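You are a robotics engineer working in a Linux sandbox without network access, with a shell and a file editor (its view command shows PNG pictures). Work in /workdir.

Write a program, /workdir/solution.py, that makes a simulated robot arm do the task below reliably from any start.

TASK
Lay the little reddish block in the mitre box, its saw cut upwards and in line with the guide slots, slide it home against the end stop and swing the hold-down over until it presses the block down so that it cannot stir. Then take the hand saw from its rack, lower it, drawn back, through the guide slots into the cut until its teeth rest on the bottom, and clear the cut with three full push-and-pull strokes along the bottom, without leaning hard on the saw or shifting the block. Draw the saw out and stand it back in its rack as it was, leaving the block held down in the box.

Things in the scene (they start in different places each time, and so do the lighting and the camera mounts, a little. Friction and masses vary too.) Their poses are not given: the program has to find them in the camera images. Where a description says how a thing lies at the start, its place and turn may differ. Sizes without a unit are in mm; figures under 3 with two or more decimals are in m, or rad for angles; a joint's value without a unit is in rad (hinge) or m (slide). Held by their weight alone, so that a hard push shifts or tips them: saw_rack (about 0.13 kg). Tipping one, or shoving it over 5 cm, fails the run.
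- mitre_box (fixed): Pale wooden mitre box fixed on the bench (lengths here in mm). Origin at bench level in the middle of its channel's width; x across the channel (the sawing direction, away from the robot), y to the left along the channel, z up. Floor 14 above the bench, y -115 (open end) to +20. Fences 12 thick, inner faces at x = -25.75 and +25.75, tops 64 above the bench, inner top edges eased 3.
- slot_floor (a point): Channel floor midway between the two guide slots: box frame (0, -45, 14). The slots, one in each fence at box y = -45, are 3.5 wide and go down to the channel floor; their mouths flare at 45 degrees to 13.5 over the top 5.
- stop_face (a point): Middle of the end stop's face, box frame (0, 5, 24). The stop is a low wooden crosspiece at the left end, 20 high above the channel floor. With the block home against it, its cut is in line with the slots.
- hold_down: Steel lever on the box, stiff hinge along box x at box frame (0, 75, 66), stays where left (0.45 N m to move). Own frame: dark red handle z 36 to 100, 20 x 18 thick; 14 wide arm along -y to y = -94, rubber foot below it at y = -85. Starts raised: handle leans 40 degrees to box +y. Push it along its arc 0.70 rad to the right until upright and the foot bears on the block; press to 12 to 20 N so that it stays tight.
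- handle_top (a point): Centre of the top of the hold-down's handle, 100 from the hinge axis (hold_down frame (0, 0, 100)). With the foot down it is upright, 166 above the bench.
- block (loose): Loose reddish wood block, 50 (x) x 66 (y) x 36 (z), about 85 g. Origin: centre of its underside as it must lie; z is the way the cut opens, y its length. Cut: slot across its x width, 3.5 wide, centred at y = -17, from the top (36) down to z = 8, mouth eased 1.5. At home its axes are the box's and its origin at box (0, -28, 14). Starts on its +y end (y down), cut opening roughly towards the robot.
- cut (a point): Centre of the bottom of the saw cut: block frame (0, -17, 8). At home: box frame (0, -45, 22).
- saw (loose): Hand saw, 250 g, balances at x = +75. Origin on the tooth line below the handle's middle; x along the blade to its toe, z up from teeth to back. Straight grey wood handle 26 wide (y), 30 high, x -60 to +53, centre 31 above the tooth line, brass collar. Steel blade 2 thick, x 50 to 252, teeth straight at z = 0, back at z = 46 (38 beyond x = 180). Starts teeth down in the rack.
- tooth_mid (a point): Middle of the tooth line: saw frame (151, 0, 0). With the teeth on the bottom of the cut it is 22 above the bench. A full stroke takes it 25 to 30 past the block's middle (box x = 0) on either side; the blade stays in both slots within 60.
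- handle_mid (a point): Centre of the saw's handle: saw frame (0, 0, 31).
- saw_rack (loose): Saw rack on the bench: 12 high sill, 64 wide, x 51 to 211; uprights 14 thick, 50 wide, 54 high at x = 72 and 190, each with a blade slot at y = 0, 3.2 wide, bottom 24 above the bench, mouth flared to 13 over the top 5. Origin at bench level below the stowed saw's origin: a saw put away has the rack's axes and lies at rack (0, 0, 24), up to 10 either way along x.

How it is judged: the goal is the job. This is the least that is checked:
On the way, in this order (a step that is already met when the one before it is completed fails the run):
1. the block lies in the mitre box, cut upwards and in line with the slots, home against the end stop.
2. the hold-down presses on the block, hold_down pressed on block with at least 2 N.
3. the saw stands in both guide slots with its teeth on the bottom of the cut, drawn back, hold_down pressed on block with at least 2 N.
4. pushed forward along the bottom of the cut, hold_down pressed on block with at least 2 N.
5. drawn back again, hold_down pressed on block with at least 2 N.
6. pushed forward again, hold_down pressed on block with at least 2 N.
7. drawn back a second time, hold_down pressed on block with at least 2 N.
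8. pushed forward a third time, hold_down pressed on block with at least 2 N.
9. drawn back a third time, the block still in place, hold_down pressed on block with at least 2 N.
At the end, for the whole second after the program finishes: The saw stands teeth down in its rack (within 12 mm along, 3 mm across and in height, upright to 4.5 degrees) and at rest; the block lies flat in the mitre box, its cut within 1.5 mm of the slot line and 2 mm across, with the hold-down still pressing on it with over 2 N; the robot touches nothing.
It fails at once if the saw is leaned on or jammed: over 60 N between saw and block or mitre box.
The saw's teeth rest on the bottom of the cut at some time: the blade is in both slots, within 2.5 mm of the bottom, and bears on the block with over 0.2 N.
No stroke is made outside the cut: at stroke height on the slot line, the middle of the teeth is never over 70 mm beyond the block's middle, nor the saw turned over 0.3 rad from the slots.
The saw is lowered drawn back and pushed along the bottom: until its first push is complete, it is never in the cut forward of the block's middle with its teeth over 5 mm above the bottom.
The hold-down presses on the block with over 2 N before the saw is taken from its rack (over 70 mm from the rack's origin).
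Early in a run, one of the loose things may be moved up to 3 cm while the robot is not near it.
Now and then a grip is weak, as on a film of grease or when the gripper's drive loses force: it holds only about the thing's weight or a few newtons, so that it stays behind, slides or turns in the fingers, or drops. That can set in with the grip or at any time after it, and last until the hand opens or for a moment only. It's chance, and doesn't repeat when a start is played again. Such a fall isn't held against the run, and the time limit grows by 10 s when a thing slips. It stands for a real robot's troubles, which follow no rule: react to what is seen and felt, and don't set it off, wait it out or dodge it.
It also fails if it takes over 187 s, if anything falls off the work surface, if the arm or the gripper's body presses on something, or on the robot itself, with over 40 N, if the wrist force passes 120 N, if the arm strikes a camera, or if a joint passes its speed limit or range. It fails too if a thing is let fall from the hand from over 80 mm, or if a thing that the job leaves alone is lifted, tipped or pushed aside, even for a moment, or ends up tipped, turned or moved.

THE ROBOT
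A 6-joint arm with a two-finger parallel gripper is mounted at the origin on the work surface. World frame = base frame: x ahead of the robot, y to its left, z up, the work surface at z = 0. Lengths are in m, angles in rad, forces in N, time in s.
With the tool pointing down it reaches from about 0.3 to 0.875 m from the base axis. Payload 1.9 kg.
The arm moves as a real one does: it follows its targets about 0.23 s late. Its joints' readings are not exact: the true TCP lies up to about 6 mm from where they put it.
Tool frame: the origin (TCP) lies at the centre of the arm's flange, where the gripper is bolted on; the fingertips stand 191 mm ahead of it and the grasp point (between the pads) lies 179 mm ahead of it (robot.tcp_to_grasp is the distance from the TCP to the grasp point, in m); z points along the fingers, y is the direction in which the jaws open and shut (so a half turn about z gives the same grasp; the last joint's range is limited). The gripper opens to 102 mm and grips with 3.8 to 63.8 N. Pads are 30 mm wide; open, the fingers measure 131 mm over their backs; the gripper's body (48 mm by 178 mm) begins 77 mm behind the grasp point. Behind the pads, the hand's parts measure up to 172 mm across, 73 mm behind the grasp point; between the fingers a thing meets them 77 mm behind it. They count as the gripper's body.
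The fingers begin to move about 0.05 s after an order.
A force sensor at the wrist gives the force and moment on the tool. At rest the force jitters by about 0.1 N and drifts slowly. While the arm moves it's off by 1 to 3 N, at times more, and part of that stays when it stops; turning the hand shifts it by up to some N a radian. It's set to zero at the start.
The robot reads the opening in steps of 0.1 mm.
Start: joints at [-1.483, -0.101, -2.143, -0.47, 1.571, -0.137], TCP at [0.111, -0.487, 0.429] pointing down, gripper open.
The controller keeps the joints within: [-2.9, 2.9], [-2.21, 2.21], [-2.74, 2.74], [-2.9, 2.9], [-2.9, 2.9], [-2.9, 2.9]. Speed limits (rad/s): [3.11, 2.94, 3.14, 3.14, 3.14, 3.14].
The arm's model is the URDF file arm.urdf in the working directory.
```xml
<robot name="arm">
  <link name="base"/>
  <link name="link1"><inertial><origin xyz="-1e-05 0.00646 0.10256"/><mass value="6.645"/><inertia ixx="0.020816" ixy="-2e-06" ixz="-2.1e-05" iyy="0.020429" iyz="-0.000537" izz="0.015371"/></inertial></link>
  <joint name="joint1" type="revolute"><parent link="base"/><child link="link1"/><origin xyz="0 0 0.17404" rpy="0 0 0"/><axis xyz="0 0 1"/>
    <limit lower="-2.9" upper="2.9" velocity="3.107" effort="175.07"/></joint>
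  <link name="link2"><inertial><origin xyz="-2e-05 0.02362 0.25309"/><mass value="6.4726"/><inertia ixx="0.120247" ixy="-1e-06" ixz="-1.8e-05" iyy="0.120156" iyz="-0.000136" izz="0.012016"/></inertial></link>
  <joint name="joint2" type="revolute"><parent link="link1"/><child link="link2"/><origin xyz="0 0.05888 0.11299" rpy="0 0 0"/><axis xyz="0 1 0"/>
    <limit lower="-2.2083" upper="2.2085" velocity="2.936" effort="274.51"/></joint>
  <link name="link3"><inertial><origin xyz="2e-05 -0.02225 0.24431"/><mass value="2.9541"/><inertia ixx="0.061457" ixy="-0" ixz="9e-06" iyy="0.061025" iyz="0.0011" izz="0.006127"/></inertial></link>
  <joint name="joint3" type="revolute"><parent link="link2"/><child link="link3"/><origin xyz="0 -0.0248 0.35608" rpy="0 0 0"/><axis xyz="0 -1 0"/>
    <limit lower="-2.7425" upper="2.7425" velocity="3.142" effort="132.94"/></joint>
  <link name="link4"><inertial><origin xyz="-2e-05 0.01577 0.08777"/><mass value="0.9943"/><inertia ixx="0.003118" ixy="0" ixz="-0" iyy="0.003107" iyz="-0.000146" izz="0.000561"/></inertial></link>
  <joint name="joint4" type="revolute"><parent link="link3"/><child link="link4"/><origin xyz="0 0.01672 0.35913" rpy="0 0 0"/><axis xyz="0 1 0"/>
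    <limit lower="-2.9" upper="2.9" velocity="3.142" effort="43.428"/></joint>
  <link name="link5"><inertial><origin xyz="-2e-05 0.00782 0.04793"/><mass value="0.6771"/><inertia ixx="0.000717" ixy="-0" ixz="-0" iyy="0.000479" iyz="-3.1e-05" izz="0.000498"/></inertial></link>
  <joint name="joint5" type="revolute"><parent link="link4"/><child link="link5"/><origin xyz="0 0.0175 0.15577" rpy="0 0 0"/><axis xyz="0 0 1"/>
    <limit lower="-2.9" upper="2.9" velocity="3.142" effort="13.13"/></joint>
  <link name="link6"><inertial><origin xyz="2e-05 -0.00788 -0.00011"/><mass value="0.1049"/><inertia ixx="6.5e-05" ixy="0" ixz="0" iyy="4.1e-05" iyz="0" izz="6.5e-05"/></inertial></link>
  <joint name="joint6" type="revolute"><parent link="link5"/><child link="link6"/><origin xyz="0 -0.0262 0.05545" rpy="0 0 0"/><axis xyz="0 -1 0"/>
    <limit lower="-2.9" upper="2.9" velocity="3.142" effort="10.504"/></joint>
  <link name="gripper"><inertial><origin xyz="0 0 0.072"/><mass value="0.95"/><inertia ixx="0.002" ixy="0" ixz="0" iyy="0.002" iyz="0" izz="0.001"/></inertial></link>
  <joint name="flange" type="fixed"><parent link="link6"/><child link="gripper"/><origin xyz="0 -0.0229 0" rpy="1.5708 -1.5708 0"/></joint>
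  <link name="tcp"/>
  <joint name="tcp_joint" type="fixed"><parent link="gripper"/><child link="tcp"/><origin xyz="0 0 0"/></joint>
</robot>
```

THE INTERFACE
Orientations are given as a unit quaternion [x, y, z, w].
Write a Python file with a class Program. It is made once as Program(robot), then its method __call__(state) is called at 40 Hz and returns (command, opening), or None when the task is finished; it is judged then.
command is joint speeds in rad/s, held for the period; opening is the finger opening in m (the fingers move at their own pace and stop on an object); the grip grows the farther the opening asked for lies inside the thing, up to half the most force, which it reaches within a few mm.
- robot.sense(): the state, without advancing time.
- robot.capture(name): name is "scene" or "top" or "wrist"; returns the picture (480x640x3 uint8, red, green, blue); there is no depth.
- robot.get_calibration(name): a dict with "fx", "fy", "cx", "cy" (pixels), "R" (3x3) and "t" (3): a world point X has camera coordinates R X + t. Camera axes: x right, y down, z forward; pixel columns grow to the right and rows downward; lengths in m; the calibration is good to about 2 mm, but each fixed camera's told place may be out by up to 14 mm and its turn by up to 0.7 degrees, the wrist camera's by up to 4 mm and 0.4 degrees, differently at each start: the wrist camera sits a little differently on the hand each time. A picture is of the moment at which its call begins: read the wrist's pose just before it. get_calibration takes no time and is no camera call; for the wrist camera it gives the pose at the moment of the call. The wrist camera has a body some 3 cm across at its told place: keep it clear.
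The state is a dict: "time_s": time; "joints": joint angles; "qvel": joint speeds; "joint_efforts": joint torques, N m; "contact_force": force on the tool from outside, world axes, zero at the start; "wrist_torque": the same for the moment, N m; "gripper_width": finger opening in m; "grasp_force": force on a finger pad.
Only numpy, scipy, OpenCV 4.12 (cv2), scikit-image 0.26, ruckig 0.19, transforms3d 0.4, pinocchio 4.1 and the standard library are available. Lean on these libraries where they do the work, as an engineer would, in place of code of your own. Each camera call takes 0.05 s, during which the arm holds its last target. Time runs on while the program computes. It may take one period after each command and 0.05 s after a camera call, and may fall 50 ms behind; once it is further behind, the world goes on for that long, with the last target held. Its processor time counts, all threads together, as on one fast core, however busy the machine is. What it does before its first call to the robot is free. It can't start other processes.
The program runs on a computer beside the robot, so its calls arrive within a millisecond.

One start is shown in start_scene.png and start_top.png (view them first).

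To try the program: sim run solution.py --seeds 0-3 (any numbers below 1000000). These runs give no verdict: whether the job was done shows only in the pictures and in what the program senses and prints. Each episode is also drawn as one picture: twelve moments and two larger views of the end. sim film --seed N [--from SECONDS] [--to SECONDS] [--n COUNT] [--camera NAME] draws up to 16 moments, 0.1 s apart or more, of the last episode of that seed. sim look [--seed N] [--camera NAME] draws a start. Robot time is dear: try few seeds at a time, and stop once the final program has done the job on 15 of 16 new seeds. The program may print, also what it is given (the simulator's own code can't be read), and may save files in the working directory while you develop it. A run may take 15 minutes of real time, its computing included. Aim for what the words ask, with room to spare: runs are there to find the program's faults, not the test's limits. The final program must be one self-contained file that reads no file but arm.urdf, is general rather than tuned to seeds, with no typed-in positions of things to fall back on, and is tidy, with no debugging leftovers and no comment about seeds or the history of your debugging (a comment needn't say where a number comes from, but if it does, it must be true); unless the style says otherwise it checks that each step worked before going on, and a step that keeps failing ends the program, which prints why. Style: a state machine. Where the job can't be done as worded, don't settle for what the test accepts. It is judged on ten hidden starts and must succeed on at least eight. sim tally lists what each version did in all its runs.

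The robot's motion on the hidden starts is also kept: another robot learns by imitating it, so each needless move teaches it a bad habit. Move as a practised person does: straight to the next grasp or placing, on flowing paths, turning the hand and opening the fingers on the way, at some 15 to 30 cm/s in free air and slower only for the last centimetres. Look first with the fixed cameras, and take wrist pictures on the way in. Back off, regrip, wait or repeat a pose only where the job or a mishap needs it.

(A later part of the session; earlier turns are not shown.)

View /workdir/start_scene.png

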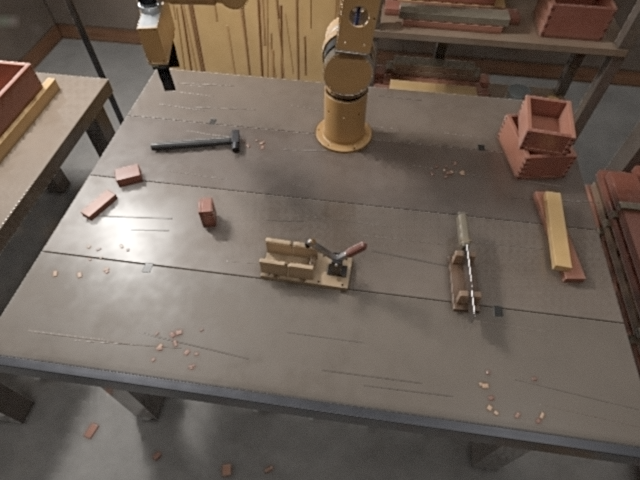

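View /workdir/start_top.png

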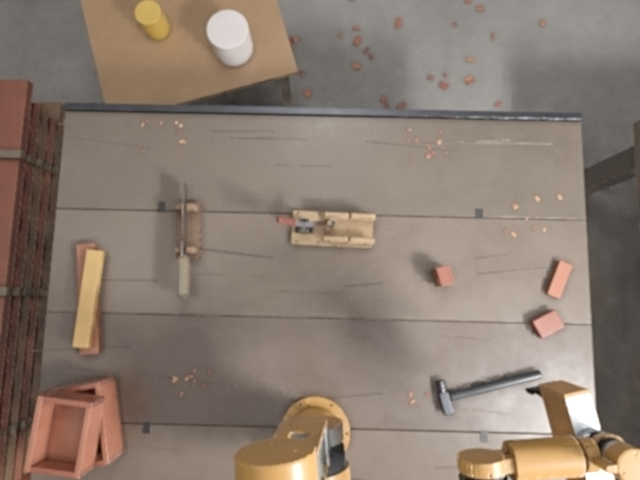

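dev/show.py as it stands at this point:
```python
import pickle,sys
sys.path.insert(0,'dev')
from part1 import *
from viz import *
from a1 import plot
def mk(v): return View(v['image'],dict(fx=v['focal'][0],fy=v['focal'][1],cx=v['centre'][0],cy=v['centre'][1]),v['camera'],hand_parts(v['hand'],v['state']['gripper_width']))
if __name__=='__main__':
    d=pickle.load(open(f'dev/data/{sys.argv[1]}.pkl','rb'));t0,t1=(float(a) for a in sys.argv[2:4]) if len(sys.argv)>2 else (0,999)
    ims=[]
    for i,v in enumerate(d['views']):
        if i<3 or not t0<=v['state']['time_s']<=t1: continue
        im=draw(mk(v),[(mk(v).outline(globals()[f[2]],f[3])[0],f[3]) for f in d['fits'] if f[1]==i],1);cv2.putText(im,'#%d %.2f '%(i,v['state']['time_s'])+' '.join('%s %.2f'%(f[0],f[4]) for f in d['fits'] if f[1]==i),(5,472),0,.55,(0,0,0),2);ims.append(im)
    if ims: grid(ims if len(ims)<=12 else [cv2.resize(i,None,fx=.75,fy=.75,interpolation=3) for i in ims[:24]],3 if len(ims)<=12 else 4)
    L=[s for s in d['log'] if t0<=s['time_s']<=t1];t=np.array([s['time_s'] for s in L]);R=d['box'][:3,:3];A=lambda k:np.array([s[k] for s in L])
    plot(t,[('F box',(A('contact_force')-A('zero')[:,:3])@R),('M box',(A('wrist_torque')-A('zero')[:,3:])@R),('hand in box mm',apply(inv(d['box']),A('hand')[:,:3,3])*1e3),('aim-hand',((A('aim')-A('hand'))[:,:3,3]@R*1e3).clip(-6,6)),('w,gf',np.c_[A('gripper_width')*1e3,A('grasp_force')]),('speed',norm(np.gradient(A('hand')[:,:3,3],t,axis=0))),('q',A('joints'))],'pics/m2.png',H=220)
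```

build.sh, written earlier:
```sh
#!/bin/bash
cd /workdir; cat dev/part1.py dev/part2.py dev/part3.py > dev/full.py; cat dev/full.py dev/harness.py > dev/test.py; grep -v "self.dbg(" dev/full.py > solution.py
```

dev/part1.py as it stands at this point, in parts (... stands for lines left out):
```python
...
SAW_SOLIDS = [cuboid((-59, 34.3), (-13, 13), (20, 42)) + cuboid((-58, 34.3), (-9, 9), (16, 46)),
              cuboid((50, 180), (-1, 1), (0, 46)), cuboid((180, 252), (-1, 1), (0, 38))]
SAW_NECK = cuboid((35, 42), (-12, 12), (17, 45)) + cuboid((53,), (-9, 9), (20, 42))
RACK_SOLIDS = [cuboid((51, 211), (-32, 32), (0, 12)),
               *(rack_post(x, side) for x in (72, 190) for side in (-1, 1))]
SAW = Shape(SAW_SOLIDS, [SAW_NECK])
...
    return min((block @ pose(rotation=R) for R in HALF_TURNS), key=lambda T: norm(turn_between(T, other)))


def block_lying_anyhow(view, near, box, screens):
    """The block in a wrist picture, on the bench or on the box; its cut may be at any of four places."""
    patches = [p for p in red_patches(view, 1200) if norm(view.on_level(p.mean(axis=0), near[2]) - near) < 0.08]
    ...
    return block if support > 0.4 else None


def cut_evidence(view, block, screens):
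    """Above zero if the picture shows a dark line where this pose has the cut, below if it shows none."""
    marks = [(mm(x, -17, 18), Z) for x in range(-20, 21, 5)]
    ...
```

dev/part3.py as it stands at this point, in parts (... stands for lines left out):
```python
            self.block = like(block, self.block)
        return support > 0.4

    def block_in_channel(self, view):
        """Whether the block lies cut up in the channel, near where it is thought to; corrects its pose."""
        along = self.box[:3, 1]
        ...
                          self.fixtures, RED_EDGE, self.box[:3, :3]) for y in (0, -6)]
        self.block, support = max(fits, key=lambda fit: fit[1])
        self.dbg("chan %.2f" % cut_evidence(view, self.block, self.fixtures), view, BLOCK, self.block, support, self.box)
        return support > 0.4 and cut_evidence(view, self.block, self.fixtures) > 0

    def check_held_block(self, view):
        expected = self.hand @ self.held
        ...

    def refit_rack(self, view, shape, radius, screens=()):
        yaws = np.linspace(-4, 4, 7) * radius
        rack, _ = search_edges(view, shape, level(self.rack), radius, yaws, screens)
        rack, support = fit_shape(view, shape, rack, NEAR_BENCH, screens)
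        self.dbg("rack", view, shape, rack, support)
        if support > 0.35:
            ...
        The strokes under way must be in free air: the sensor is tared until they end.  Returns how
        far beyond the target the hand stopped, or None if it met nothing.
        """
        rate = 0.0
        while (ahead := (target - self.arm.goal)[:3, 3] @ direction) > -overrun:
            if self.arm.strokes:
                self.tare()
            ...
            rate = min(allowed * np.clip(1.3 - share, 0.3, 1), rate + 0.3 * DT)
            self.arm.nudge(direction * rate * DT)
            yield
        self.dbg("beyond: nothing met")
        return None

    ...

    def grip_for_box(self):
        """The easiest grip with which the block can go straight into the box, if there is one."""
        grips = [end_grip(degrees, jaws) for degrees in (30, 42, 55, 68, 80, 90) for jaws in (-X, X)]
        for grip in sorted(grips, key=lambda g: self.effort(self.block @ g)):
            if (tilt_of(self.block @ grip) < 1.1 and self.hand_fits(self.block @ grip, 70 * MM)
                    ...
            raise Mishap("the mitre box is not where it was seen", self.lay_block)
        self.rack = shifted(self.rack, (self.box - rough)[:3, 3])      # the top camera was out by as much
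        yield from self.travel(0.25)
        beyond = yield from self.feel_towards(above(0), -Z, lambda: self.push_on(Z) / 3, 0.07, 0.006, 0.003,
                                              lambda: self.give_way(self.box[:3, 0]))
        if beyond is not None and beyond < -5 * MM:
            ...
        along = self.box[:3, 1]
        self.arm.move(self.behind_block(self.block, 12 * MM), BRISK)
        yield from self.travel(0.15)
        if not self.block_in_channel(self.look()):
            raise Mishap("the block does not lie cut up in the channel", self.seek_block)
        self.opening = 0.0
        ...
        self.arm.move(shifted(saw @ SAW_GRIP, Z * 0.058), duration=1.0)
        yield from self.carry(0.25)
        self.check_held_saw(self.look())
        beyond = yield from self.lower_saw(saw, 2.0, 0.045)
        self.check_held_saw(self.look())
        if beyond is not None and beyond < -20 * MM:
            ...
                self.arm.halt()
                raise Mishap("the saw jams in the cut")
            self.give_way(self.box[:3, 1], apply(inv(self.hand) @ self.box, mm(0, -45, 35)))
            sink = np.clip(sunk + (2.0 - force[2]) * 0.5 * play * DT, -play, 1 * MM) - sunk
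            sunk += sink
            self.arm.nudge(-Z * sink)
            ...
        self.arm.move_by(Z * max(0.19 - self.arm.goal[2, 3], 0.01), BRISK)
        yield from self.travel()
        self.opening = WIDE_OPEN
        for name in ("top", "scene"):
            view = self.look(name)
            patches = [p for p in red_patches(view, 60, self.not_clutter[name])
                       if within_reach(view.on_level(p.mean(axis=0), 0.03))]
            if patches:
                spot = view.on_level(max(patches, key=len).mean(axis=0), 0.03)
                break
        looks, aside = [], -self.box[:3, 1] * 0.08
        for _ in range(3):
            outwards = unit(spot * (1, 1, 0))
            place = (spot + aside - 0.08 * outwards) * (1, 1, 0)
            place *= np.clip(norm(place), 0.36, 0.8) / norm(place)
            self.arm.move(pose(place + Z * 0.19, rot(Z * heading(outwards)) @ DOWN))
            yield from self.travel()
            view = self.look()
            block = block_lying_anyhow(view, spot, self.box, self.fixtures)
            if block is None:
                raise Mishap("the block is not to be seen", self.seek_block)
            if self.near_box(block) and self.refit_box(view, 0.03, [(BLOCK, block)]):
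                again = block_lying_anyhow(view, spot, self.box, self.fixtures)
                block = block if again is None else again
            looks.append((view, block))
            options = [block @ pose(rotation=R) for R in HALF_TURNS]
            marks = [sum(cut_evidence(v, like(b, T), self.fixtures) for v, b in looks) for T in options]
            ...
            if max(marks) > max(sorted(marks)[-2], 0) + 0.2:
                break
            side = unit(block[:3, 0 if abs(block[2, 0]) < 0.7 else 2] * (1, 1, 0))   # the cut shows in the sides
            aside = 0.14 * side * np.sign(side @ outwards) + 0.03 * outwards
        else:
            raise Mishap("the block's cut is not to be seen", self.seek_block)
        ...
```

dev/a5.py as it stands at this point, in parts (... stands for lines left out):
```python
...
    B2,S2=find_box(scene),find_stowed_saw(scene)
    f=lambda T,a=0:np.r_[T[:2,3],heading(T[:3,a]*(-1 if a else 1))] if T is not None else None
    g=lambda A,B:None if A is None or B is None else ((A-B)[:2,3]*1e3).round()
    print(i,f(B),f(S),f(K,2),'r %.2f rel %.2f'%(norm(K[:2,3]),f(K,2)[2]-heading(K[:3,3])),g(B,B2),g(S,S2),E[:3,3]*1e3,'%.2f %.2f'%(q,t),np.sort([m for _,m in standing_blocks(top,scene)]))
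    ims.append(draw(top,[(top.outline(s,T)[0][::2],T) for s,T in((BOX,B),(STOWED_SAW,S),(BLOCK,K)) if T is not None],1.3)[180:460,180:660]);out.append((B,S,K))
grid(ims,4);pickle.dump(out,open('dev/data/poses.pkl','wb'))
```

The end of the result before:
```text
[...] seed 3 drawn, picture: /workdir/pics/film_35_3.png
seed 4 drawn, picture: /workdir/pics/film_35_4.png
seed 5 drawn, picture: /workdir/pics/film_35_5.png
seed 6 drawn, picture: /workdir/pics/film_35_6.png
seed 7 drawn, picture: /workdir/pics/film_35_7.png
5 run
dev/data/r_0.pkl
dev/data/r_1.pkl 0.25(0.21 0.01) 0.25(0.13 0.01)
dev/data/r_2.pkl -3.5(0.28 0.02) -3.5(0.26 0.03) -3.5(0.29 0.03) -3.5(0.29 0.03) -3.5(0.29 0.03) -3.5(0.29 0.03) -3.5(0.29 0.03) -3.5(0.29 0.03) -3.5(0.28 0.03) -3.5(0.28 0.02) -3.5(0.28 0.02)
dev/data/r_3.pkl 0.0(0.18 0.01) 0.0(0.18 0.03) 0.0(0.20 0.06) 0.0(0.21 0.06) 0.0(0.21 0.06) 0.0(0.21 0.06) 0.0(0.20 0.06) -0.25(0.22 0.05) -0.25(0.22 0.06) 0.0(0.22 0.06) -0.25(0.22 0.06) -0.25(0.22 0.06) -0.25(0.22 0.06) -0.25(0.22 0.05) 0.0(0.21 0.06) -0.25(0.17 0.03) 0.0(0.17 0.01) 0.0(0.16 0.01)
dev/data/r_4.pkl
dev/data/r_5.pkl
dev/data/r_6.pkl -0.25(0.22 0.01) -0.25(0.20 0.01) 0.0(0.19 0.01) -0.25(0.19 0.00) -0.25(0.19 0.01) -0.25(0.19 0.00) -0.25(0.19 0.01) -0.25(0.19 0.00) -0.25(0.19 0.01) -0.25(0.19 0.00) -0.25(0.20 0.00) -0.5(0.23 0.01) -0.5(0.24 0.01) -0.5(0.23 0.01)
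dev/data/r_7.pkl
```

```bash
cd /workdir; python3 dev/show.py r_3 20.5 27; cp pics/m2.png pics/m3.png; python3 dev/show.py r_5 14 30; sim film --seed 5 --from 1.5 --to 10 --n 12
```

View /workdir/pics/m3.png

View /workdir/pics/m.png

```text
picture: /workdir/pics/part_0_5.png
```

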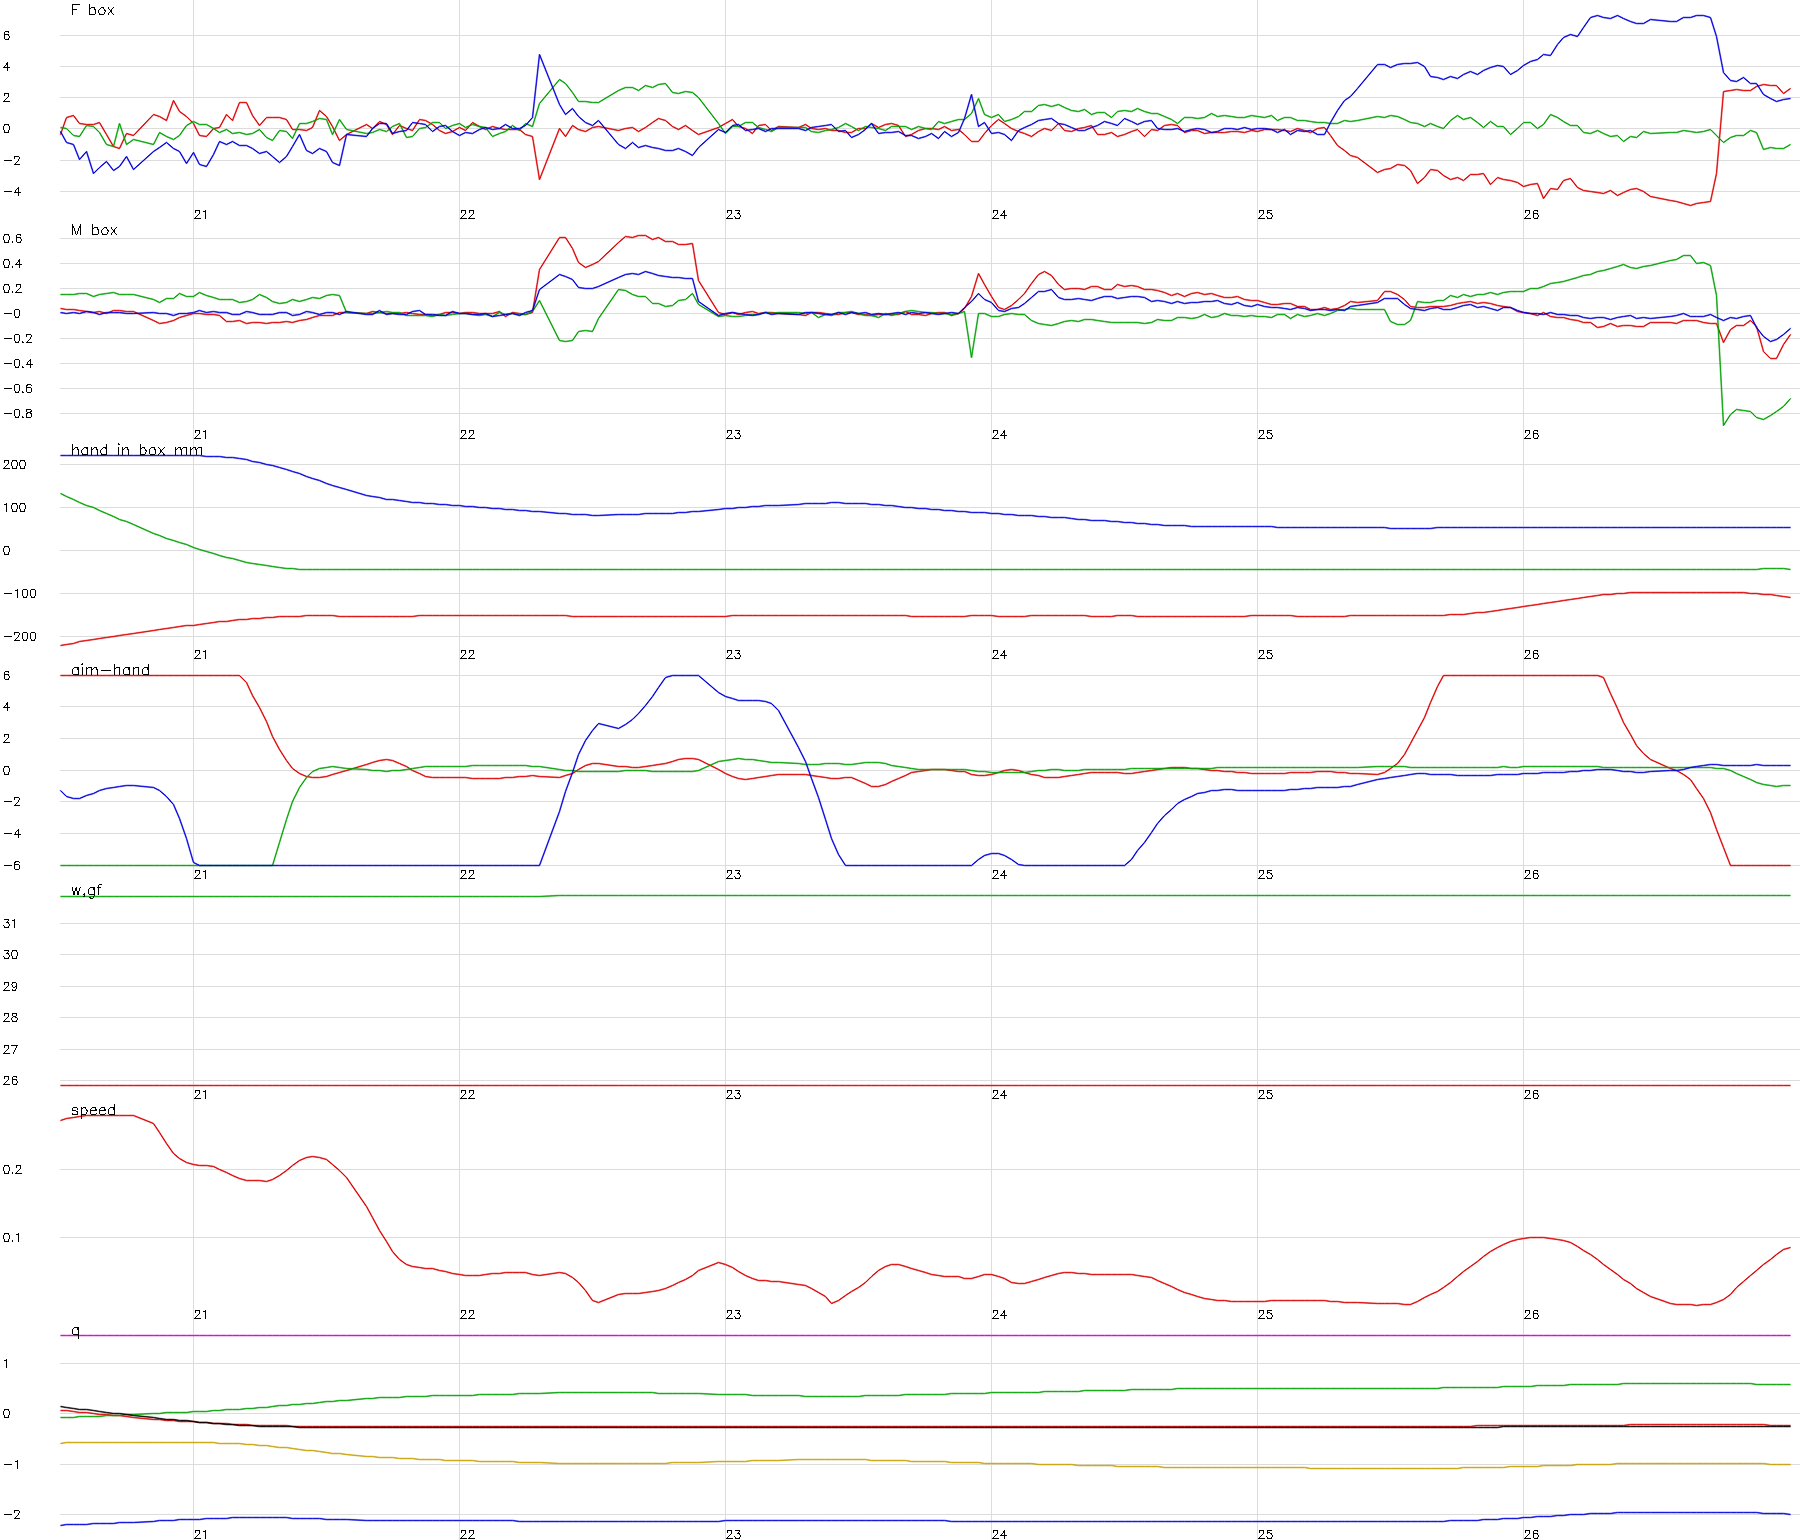

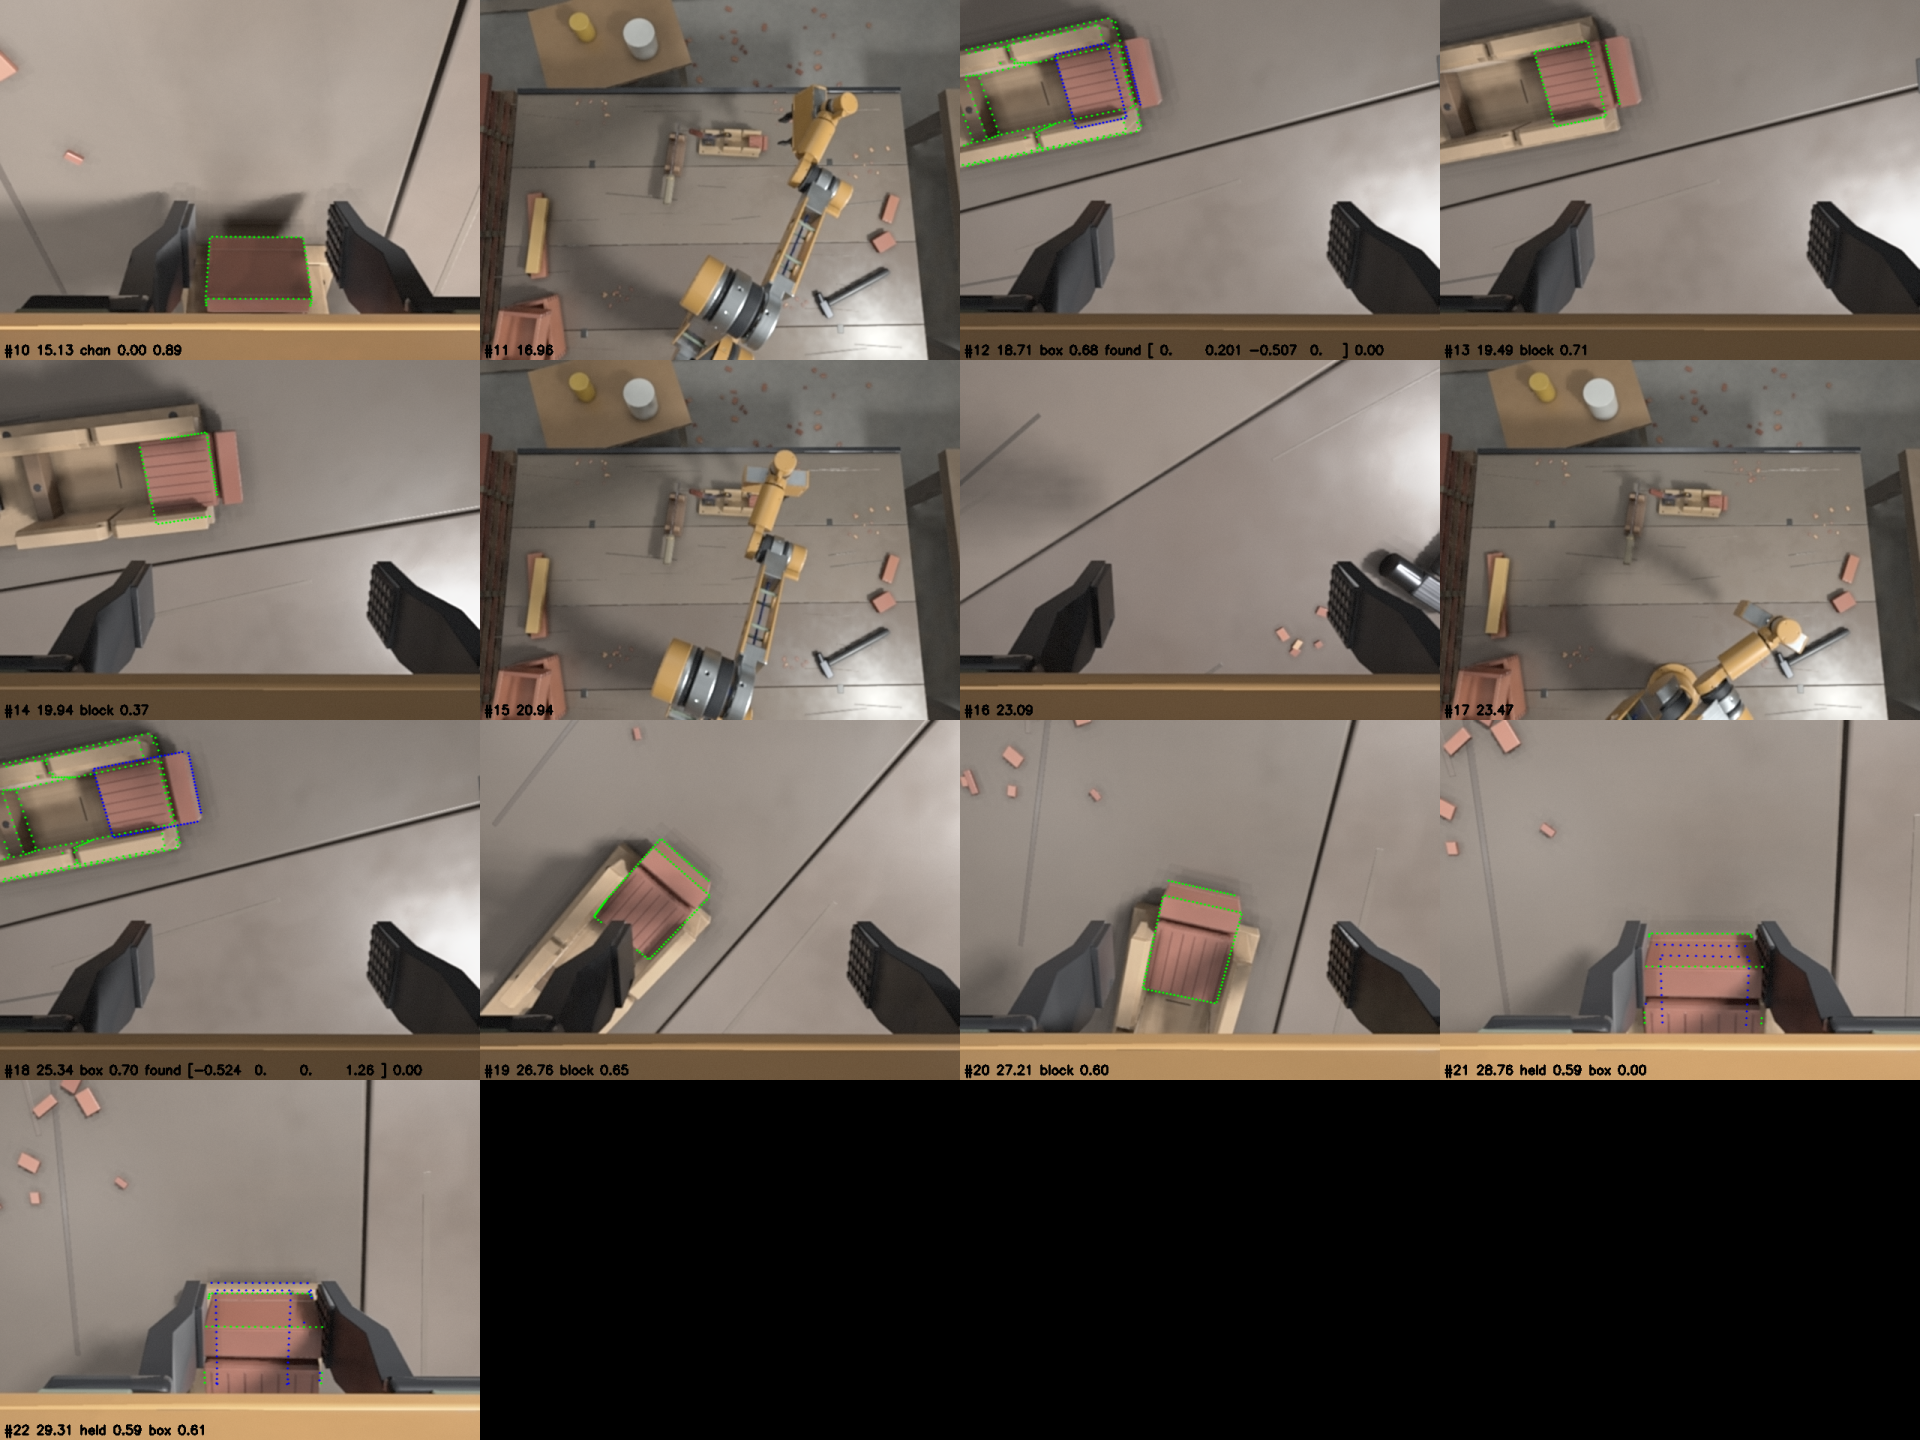

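```bash
cd /workdir; python3 - <<'E'
s=open('dev/part1.py').read()
a=s.index("def block_lying_anyhow");b=s.index("def cut_evidence")
s=s[:a]+'''def red_agreement(view, block, red_pixels, screens):
    """Near 1 if the block at this pose covers the red pixels and shows red wherever it shows."""
    hull = np.zeros(view.redness.shape, np.uint8)
    corners = np.rint(view.project(apply(block, BLOCK.corners[0]))).astype(np.int32)
    cv2.fillConvexPoly(hull, cv2.convexHull(corners), 1)
    grid = np.array(cuboid(*[(-1, -0.85, -0.3, 0.3, 0.85, 1)] * 3))
    skin = apply(block, grid[np.sum(np.abs(grid) == 1, axis=1) == 1] * mm(25, 33, 18))
    u, v = np.rint(view.project(skin[view.sees(skin, [(BLOCK, block), *screens])])).astype(int).T
    return hull[red_pixels[:, 1], red_pixels[:, 0]].mean() * np.sum(view.redness[v, u] > 0.05) / max(len(u), 8)


def block_lying_anyhow(view, near, box, screens):
    """The block in a wrist picture, on the bench or on the box; its cut may be at any of four places."""
    def place(pixels):
        return view.on_level(pixels.mean(axis=0), 0.05)

    patches = [p for p in red_patches(view, 400) if norm(place(p) - near) < 0.1
               and view.sees(view.on_level(p[::20], 0.066), screens).mean() > 0.4]
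    if not patches:
        return None
    middle = place(max(patches, key=len))
    patch = np.vstack([p for p in patches if norm(place(p) - middle) < 0.045])
    rests = FLAT, ON_END, ON_SIDE
    guesses = [(match_block(view, patch, rest, box[2, 3])[0], NEAR_BENCH) for rest in rests]
    if BOX.distance(apply(inv(box), middle[None]))[0] < 0.05:
        for R, height in (FLAT, ON_END):
            in_channel = box @ pose((0, apply(inv(box), place(patch))[1], 14 * MM + height), R)
            guesses += [(shifted(in_channel, box[:3, 1] * y * MM), NEAR_BENCH) for y in (-10, 0, 10)]
        for (R, height), k, floor in itertools.product(rests, range(4), (0.012, 0.035, 0.06)):
            leaning = rot(rot(Z * k * np.pi / 2) @ X * 0.35) @ R, height
            guesses.append((match_block(view, patch, leaning, floor)[0], ANYHOW))
    best, best_mark = None, 1.9
    for guess, freedom in guesses:
        block, support = fit_shape(view, BLOCK, guess, freedom, screens, RED_EDGE)
        mark = support + 2 * red_agreement(view, block, patch, screens) - 0.15 * (freedom is ANYHOW)
        if mark > best_mark and abs(clearance([(BLOCK, block)], screens)) < 6 * MM:
            best, best_mark = block, mark
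    return best


'''+s[b:]
s=s.replace("cuboid((51, 211), (-32, 32), (0, 12))","cuboid((51.2, 210.8), (-31.8, 31.8), (0, 12))")
open('dev/part1.py','w').write(s)

s=open('dev/part3.py').read()
s=s.replace("cut_evidence(view, self.block, self.fixtures) > 0\n","cut_evidence(view, self.block, self.fixtures) > least_evidence\n").replace("def block_in_channel(self, view):","def block_in_channel(self, view, least_evidence=0.2):")
s=s.replace("if not self.block_in_channel(self.look()):","if not self.block_in_channel(self.look(), -np.inf):        # the palm may hide the cut from here")
s=s.replace("lambda: self.push_on(Z) / 3","lambda: self.upthrust() / 3")
s=s.replace("grips = [end_grip(degrees, jaws) for degrees in (30, 42, 55, 68, 80, 90) for jaws in (-X, X)]","grips = [end_grip(degrees) for degrees in (30, 34, 38, 44, 55, 66)] + [end_grip(d, X) for d in (35, 50, 65, 80)]")
a=s.index("        rate = 0.0\n        while (ahead");b=s.index('        self.dbg("beyond: nothing')
s=s[:a]+'''        rate, held_up = 0.0, 0
        while (ahead := (target - self.arm.goal)[:3, 3] @ direction) > -overrun:
            if self.arm.strokes:
                self.tare()
            elif give:
                give()
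            share = 0 if self.arm.strokes else resistance()
            held_up = held_up + 1 if share >= 1 else 0
            if held_up > (20 if give and ahead > 6 * MM else 0):       # a chamfer gets time to guide
                self.dbg("beyond %.1f" % ((self.hand - target)[:3, 3] @ direction * 1e3))
                return (self.hand - target)[:3, 3] @ direction
            allowed = creep if held_up else min(speed, creep + 5 * max(ahead - 1.5 * MM, 0))
            rate = min(allowed * np.clip(1.3 - share, 0.3, 1), rate + 0.3 * DT)
            self.arm.nudge(direction * rate * DT)
            yield
'''+s[b:]
s=s.replace('''        rack, _ = search_edges(view, shape, level(self.rack), radius, yaws, screens)
''','''        rack = shifted(level(self.rack), Z * (self.box - self.rack)[2, 3])
        rack, _ = search_edges(view, shape, rack, radius, yaws, screens)
''')
a=s.index('''        for name in ("top", "scene"):
            view = self.look(name)''');b=s.index("        looks, aside")
s=s[:a]+'''        views = {name: self.look(name) for name in self.not_clutter}
        spots = [view.on_level(p.mean(axis=0), 0.03) for name, view in views.items()
                 for p in blobs((view.redness > 0.13) & self.not_clutter[name], 50)]
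        spot = min(filter(within_reach, spots), key=lambda p: norm(p - spot), default=spot)
'''+s[b:]
s=s.replace("(spot + aside - 0.08 * outwards)","(spot + aside - 0.02 * outwards)").replace(" * np.sign(side @ outwards) + 0.03 * outwards"," * np.sign(side @ outwards)").replace("aside = 0.14 * side","aside = 0.12 * side")
s=s.replace('''            block = block_lying_anyhow(view, spot, self.box, self.fixtures)
            if block is None:
                raise Mishap("the block is not to be seen", self.seek_block)
            if self.near_box(block) and self.refit_box(view, 0.03, [(BLOCK, block)]):
                again = block_lying_anyhow(view, spot, self.box, self.fixtures)
                block = block if again is None else again
''','''            if self.near_box(pose(spot)):
                self.refit_box(view, 0.03)
            block = block_lying_anyhow(view, spot, self.box, self.fixtures)
            if block is None:
                raise Mishap("the block is not to be seen", self.seek_block)
''')
s=s.replace("(2.0 - force[2]) * 0.5 * play","(2.0 - force[2]) * 0.7 * play").replace("self.lower_saw(saw, 2.0, 0.045)","self.lower_saw(saw, 1.7, 0.045)")
open('dev/part3.py','w').write(s)
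E
dev/build.sh
cat > dev/a9.py <<'E'
import sys;sys.path.insert(0,'dev')
from full import *
np.set_printoptions(precision=2,suppress=True,linewidth=170)
Q0=np.array([-1.483, -0.101, -2.143, -0.47, 1.571, -0.137])
class R:
    tcp_to_grasp=.1794
    def sense(s): return dict(joints=Q0,gripper_width=.102)
rng=np.random.default_rng(0);U=rng.uniform;C=Counter();worst=[]
for i in range(300):
    P=Program(R());A=P.arm
    P.box=pose((U(.5,.72),U(-.13,.16),0),rot(Z*U(-.16,.16)));P.rack=pose((.45,.45,0))
    r,a=U(.41,.71),U(-.85,-.3);P.block=pose((r*np.cos(a),r*np.sin(a),.033),rot(Z*(a+U(-1.05,1.05)+np.pi/2))@ON_END[0])
    if clearance([(BLOCK,shifted(P.block,Z*.03))],P.fixtures)<.03: continue
    g=P.grip_for_box()
    if g is None:
        g=end_grip(30);print('none',P.box[:2,3],'%.2f'%heading(P.box[:,0]),'r %.2f rel %.2f'%(r,heading(-P.block[:,2])-a),[A.joints_for(h) is not None for h in(P.block@g,shifted(P.block@g,Z*.06),P.box@BLOCK_LAID@g,shifted(P.box@BLOCK_LAID@g,Z*.06))]);C['none']+=1;continue
    C[round(np.degrees(np.arccos(g[1,2]))),g[0,1]]+=1
    err=[];sp=[];wr=[]
    def go(u):
        while A.time_left>u:
            v=A.command(1);err.append(norm((A.hand_at(A.joints)-A.aim)[:3,3]));sp.append(abs(v).max());wr.append(norm(A.data.oMi[4].translation[:2]))
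    A.move(shifted(P.block@g,Z*.07));go(.35);A.move(P.block@g,BRISK);go(0);A.move_by(Z*.085);go(.45);A.move(shifted(P.box@BLOCK_LAID@g,Z*.085));go(.45);A.move(shifted(P.box@BLOCK_LAID@g,Z*.06),duration=.6);go(0)
    if max(err)>1e-3 or max(sp)>2.29: print('path',P.box[:2,3],'r %.2f rel %.2f'%(r,heading(-P.block[:,2])-a),'err %.1f sp %.2f wr %.3f'%(max(err)*1e3,max(sp),min(wr)),A.joints)
print(C)
E
python3 dev/a9.py
```

```text
none [ 0.64 -0.05] -0.15 r 0.41 rel 0.87 [False, False, True, True]
path [ 0.69 -0.12] r 0.46 rel 0.09 err 38.5 sp 2.30 wr 0.149 [-0.64  1.19 -0.52  0.63  2.25  0.57]
none [ 0.57 -0.01] -0.15 r 0.45 rel 0.31 [True, False, True, True]
path [0.61 0.13] r 0.52 rel -0.37 err 0.0 sp 2.30 wr 0.199 [-0.4   0.71 -1.49  0.11  2.41  0.69]
path [0.6  0.15] r 0.54 rel 1.04 err 0.0 sp 2.30 wr 0.270 [-0.4   0.56 -1.83 -0.31  2.43 -2.2 ]
path [0.7  0.15] r 0.67 rel 0.96 err 0.0 sp 2.30 wr 0.287 [-0.36  0.72 -1.71 -0.58  2.5  -1.91]
path [0.51 0.08] r 0.42 rel -1.02 err 25.6 sp 2.05 wr 0.151 [-0.57  0.48 -1.85  0.02  2.36  0.63]
path [0.67 0.02] r 0.43 rel -0.91 err 30.6 sp 2.12 wr 0.150 [-0.5   0.97 -0.97  0.43  2.34  0.59]
none [ 0.71 -0.09] 0.12 r 0.43 rel -0.15 [True, False, False, False]
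none [0.63 0.04] 0.15 r 0.43 rel 0.51 [True, False, True, True]
path [0.52 0.04] r 0.65 rel 1.03 err 0.0 sp 2.30 wr 0.251 [-0.65  0.42 -1.96 -0.17  2.34 -2.39]
none [ 0.63 -0.1 ] -0.03 r 0.43 rel -0.15 [True, False, True, True]
path [0.62 0.11] r 0.52 rel -0.23 err 0.0 sp 2.30 wr 0.212 [-0.42  0.76 -1.37  0.2   2.38  0.65]
path [ 0.67 -0.  ] r 0.45 rel -0.46 err 24.0 sp 2.30 wr 0.155 [-0.55  0.89 -1.14  0.31  2.38  0.65]
none [ 0.71 -0.07] 0.00 r 0.42 rel 0.81 [False, False, True, True]
none [0.66 0.06] 0.04 r 0.43 rel 0.16 [True, False, True, True]
path [0.59 0.16] r 0.46 rel 0.41 err 9.6 sp 2.10 wr 0.158 [-0.37  0.64 -1.62  0.01  2.43  0.73]
path [ 0.63 -0.07] r 0.44 rel -0.22 err 29.8 sp 2.30 wr 0.142 [-0.62  0.97 -0.92  0.48  2.21  0.52]
path [ 0.61 -0.01] r 0.47 rel -0.71 err 5.5 sp 1.80 wr 0.156 [-0.64  0.65 -1.61 -0.    2.44  0.75]
path [ 0.62 -0.06] r 0.46 rel 0.08 err 7.8 sp 2.30 wr 0.157 [-0.64  0.92 -1.03  0.48  2.27  0.51]
path [0.55 0.07] r 0.47 rel 0.36 err 19.6 sp 2.00 wr 0.152 [-0.54  0.59 -1.67  0.09  2.37  0.63]
path [0.61 0.11] r 0.43 rel -0.65 err 31.3 sp 2.30 wr 0.150 [-0.47  0.56 -1.84 -0.33  2.45  0.95]
path [0.51 0.09] r 0.53 rel -0.47 err 0.0 sp 2.30 wr 0.221 [-0.52  0.52 -1.77  0.07  2.35  0.6 ]
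path [0.62 0.05] r 0.52 rel 1.02 err 0.0 sp 2.30 wr 0.259 [-0.51  0.69 -1.51  0.01  2.35 -2.39]
path [0.5  0.01] r 0.70 rel 0.97 err 0.0 sp 2.30 wr 0.262 [-0.71  0.41 -1.95 -0.1   2.31 -2.45]
path [0.6  0.09] r 0.47 rel 0.16 err 0.0 sp 2.30 wr 0.165 [-0.49  0.62 -1.67 -0.03  2.44  0.75]
path [0.58 0.01] r 0.52 rel -0.46 err 0.0 sp 2.30 wr 0.216 [-0.64  0.61 -1.65  0.04  2.4   0.68]
path [0.53 0.06] r 0.46 rel -0.26 err 0.0 sp 2.30 wr 0.166 [-0.64  0.41 -2.03 -0.19  2.45  0.76]
none [0.69 0.13] -0.14 r 0.41 rel -0.21 [False, False, True, True]
path [ 0.71 -0.11] r 0.55 rel -0.28 err 0.0 sp 2.30 wr 0.228 [-0.6   1.21 -0.49  0.55  2.22  0.64]
none [ 0.71 -0.12] -0.14 r 0.42 rel -0.59 [True, False, True, True]
path [ 0.66 -0.01] r 0.47 rel -0.63 err 6.4 sp 2.07 wr 0.156 [-0.58  0.86 -1.19  0.28  2.38  0.65]
path [0.51 0.16] r 0.45 rel -0.51 err 33.9 sp 2.30 wr 0.152 [-0.44  0.46 -1.91 -0.08  2.41  0.7 ]
path [ 0.63 -0.07] r 0.41 rel -0.71 err 29.3 sp 2.30 wr 0.134 [-0.62  0.77 -1.32  0.04  2.18  0.74]
path [ 0.58 -0.13] r 0.48 rel -0.26 err 0.0 sp 2.30 wr 0.184 [-0.72  1.   -0.87  0.63  2.17  0.41]
path [0.52 0.06] r 0.52 rel -0.19 err 0.0 sp 2.30 wr 0.215 [-0.58  0.54 -1.73  0.11  2.33  0.58]
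none [0.54 0.01] 0.16 r 0.41 rel -0.35 [True, False, True, True]
none [ 0.67 -0.04] 0.11 r 0.41 rel -0.42 [False, False, True, True]
none [0.68 0.09] -0.08 r 0.42 rel -0.19 [False, False, True, True]
path [0.58 0.11] r 0.44 rel -0.44 err 30.6 sp 2.30 wr 0.144 [-0.46  0.54 -1.81 -0.2   2.41  0.84]
none [ 0.63 -0.12] -0.05 r 0.41 rel 0.23 [False, False, True, True]
path [ 0.64 -0.11] r 0.45 rel -0.21 err 30.8 sp 2.30 wr 0.151 [-0.67  1.07 -0.75  0.62  2.25  0.49]
none [0.61 0.06] -0.04 r 0.42 rel 0.05 [True, False, True, True]
path [0.62 0.09] r 0.51 rel 0.91 err 0.0 sp 2.30 wr 0.237 [-0.44  0.68 -1.55 -0.05  2.37 -2.34]
none [0.56 0.1 ] -0.07 r 0.43 rel 0.63 [True, False, True, True]
none [ 0.64 -0.03] 0.02 r 0.42 rel 0.75 [False, False, True, True]
path [ 0.51 -0.05] r 0.42 rel -0.66 err 48.7 sp 2.30 wr 0.140 [-0.78  0.46 -1.85 -0.09  2.25  0.69]
none [0.52 0.14] -0.11 r 0.44 rel 0.35 [True, False, True, True]
path [0.69 0.02] r 0.49 rel 0.13 err 0.0 sp 2.30 wr 0.184 [-0.53  0.87 -1.22  0.17  2.44  0.75]
path [ 0.67 -0.  ] r 0.47 rel -0.35 err 0.0 sp 2.30 wr 0.176 [-0.59  0.76 -1.44  0.    2.47  0.82]
path [ 0.7  -0.13] r 0.44 rel 0.97 err 0.0 sp 2.30 wr 0.171 [-0.65  1.16 -0.58  0.56  2.26 -2.52]
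none [ 0.62 -0.02] 0.03 r 0.42 rel 0.08 [False, False, True, True]
none [ 0.56 -0.02] 0.11 r 0.41 rel -0.35 [False, False, True, True]
none [ 0.61 -0.07] -0.07 r 0.42 rel -0.16 [True, False, True, True]
path [ 0.57 -0.13] r 0.51 rel 0.97 err 0.0 sp 2.30 wr 0.235 [-0.71  0.91 -1.02  0.46  2.14 -2.68]
path [0.63 0.11] r 0.43 rel -0.40 err 34.5 sp 2.30 wr 0.142 [-0.46  0.59 -1.82 -0.37  2.46  1.  ]
path [ 0.51 -0.07] r 0.46 rel -0.27 err 0.0 sp 2.30 wr 0.162 [-0.82  0.55 -1.7   0.15  2.31  0.55]
path [0.53 0.01] r 0.69 rel 0.99 err 0.0 sp 2.30 wr 0.289 [-0.63  0.56 -1.67  0.08  2.25 -2.54]
path [0.7  0.13] r 0.49 rel 0.02 err 0.0 sp 2.30 wr 0.187 [-0.36  0.9  -1.15  0.19  2.45  0.77]
path [ 0.7  -0.04] r 0.42 rel -0.82 err 61.8 sp 2.30 wr 0.140 [-0.55  0.83 -1.27 -0.08  2.26  0.92]
path [0.51 0.06] r 0.43 rel -0.57 err 63.2 sp 2.30 wr 0.139 [-0.54  0.5  -1.77 -0.02  2.23  0.64]
path [ 0.57 -0.11] r 0.54 rel -0.45 err 0.0 sp 2.30 wr 0.206 [-0.71  0.97 -0.92  0.61  2.16  0.4 ]
none [0.51 0.06] -0.16 r 0.43 rel 0.15 [True, False, True, True]
path [0.72 0.15] r 0.43 rel -0.59 err 43.2 sp 2.30 wr 0.148 [-0.35  0.75 -1.67 -0.56  2.52  1.23]
path [ 0.7  -0.13] r 0.45 rel 0.49 err 18.2 sp 2.30 wr 0.140 [-0.6   1.17 -0.54  0.47  2.12  0.64]
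path [0.63 0.  ] r 0.51 rel -0.03 err 0.0 sp 2.30 wr 0.201 [-0.59  0.77 -1.36  0.19  2.39  0.67]
path [0.69 0.08] r 0.44 rel -0.19 err 15.3 sp 2.30 wr 0.143 [-0.46  0.72 -1.57 -0.25  2.46  1.  ]
none [0.51 0.13] 0.02 r 0.42 rel -0.37 [True, False, True, True]
none [ 0.6  -0.03] 0.01 r 0.42 rel -0.61 [True, False, True, True]
path [ 0.7  -0.07] r 0.46 rel 0.24 err 0.0 sp 2.30 wr 0.162 [-0.61  1.04 -0.85  0.46  2.36  0.63]
none [ 0.54 -0.03] 0.10 r 0.45 rel 0.31 [True, False, True, True]
path [0.56 0.11] r 0.51 rel 0.87 err 0.0 sp 2.30 wr 0.231 [-0.5   0.47 -1.95 -0.3   2.41 -2.26]
path [0.57 0.01] r 0.45 rel 0.37 err 50.9 sp 2.12 wr 0.142 [-0.64  0.5  -1.87 -0.25  2.34  0.86]
path [ 0.55 -0.1 ] r 0.48 rel 0.15 err 0.0 sp 2.30 wr 0.178 [-0.73  0.83 -1.17  0.46  2.2   0.44]
Counter({(30, np.float64(-1.0)): 233, 'none': 24, (35, np.float64(1.0)): 10, (34, np.float64(-1.0)): 7, (38, np.float64(-1.0)): 4, (44, np.float64(-1.0)): 3})
```

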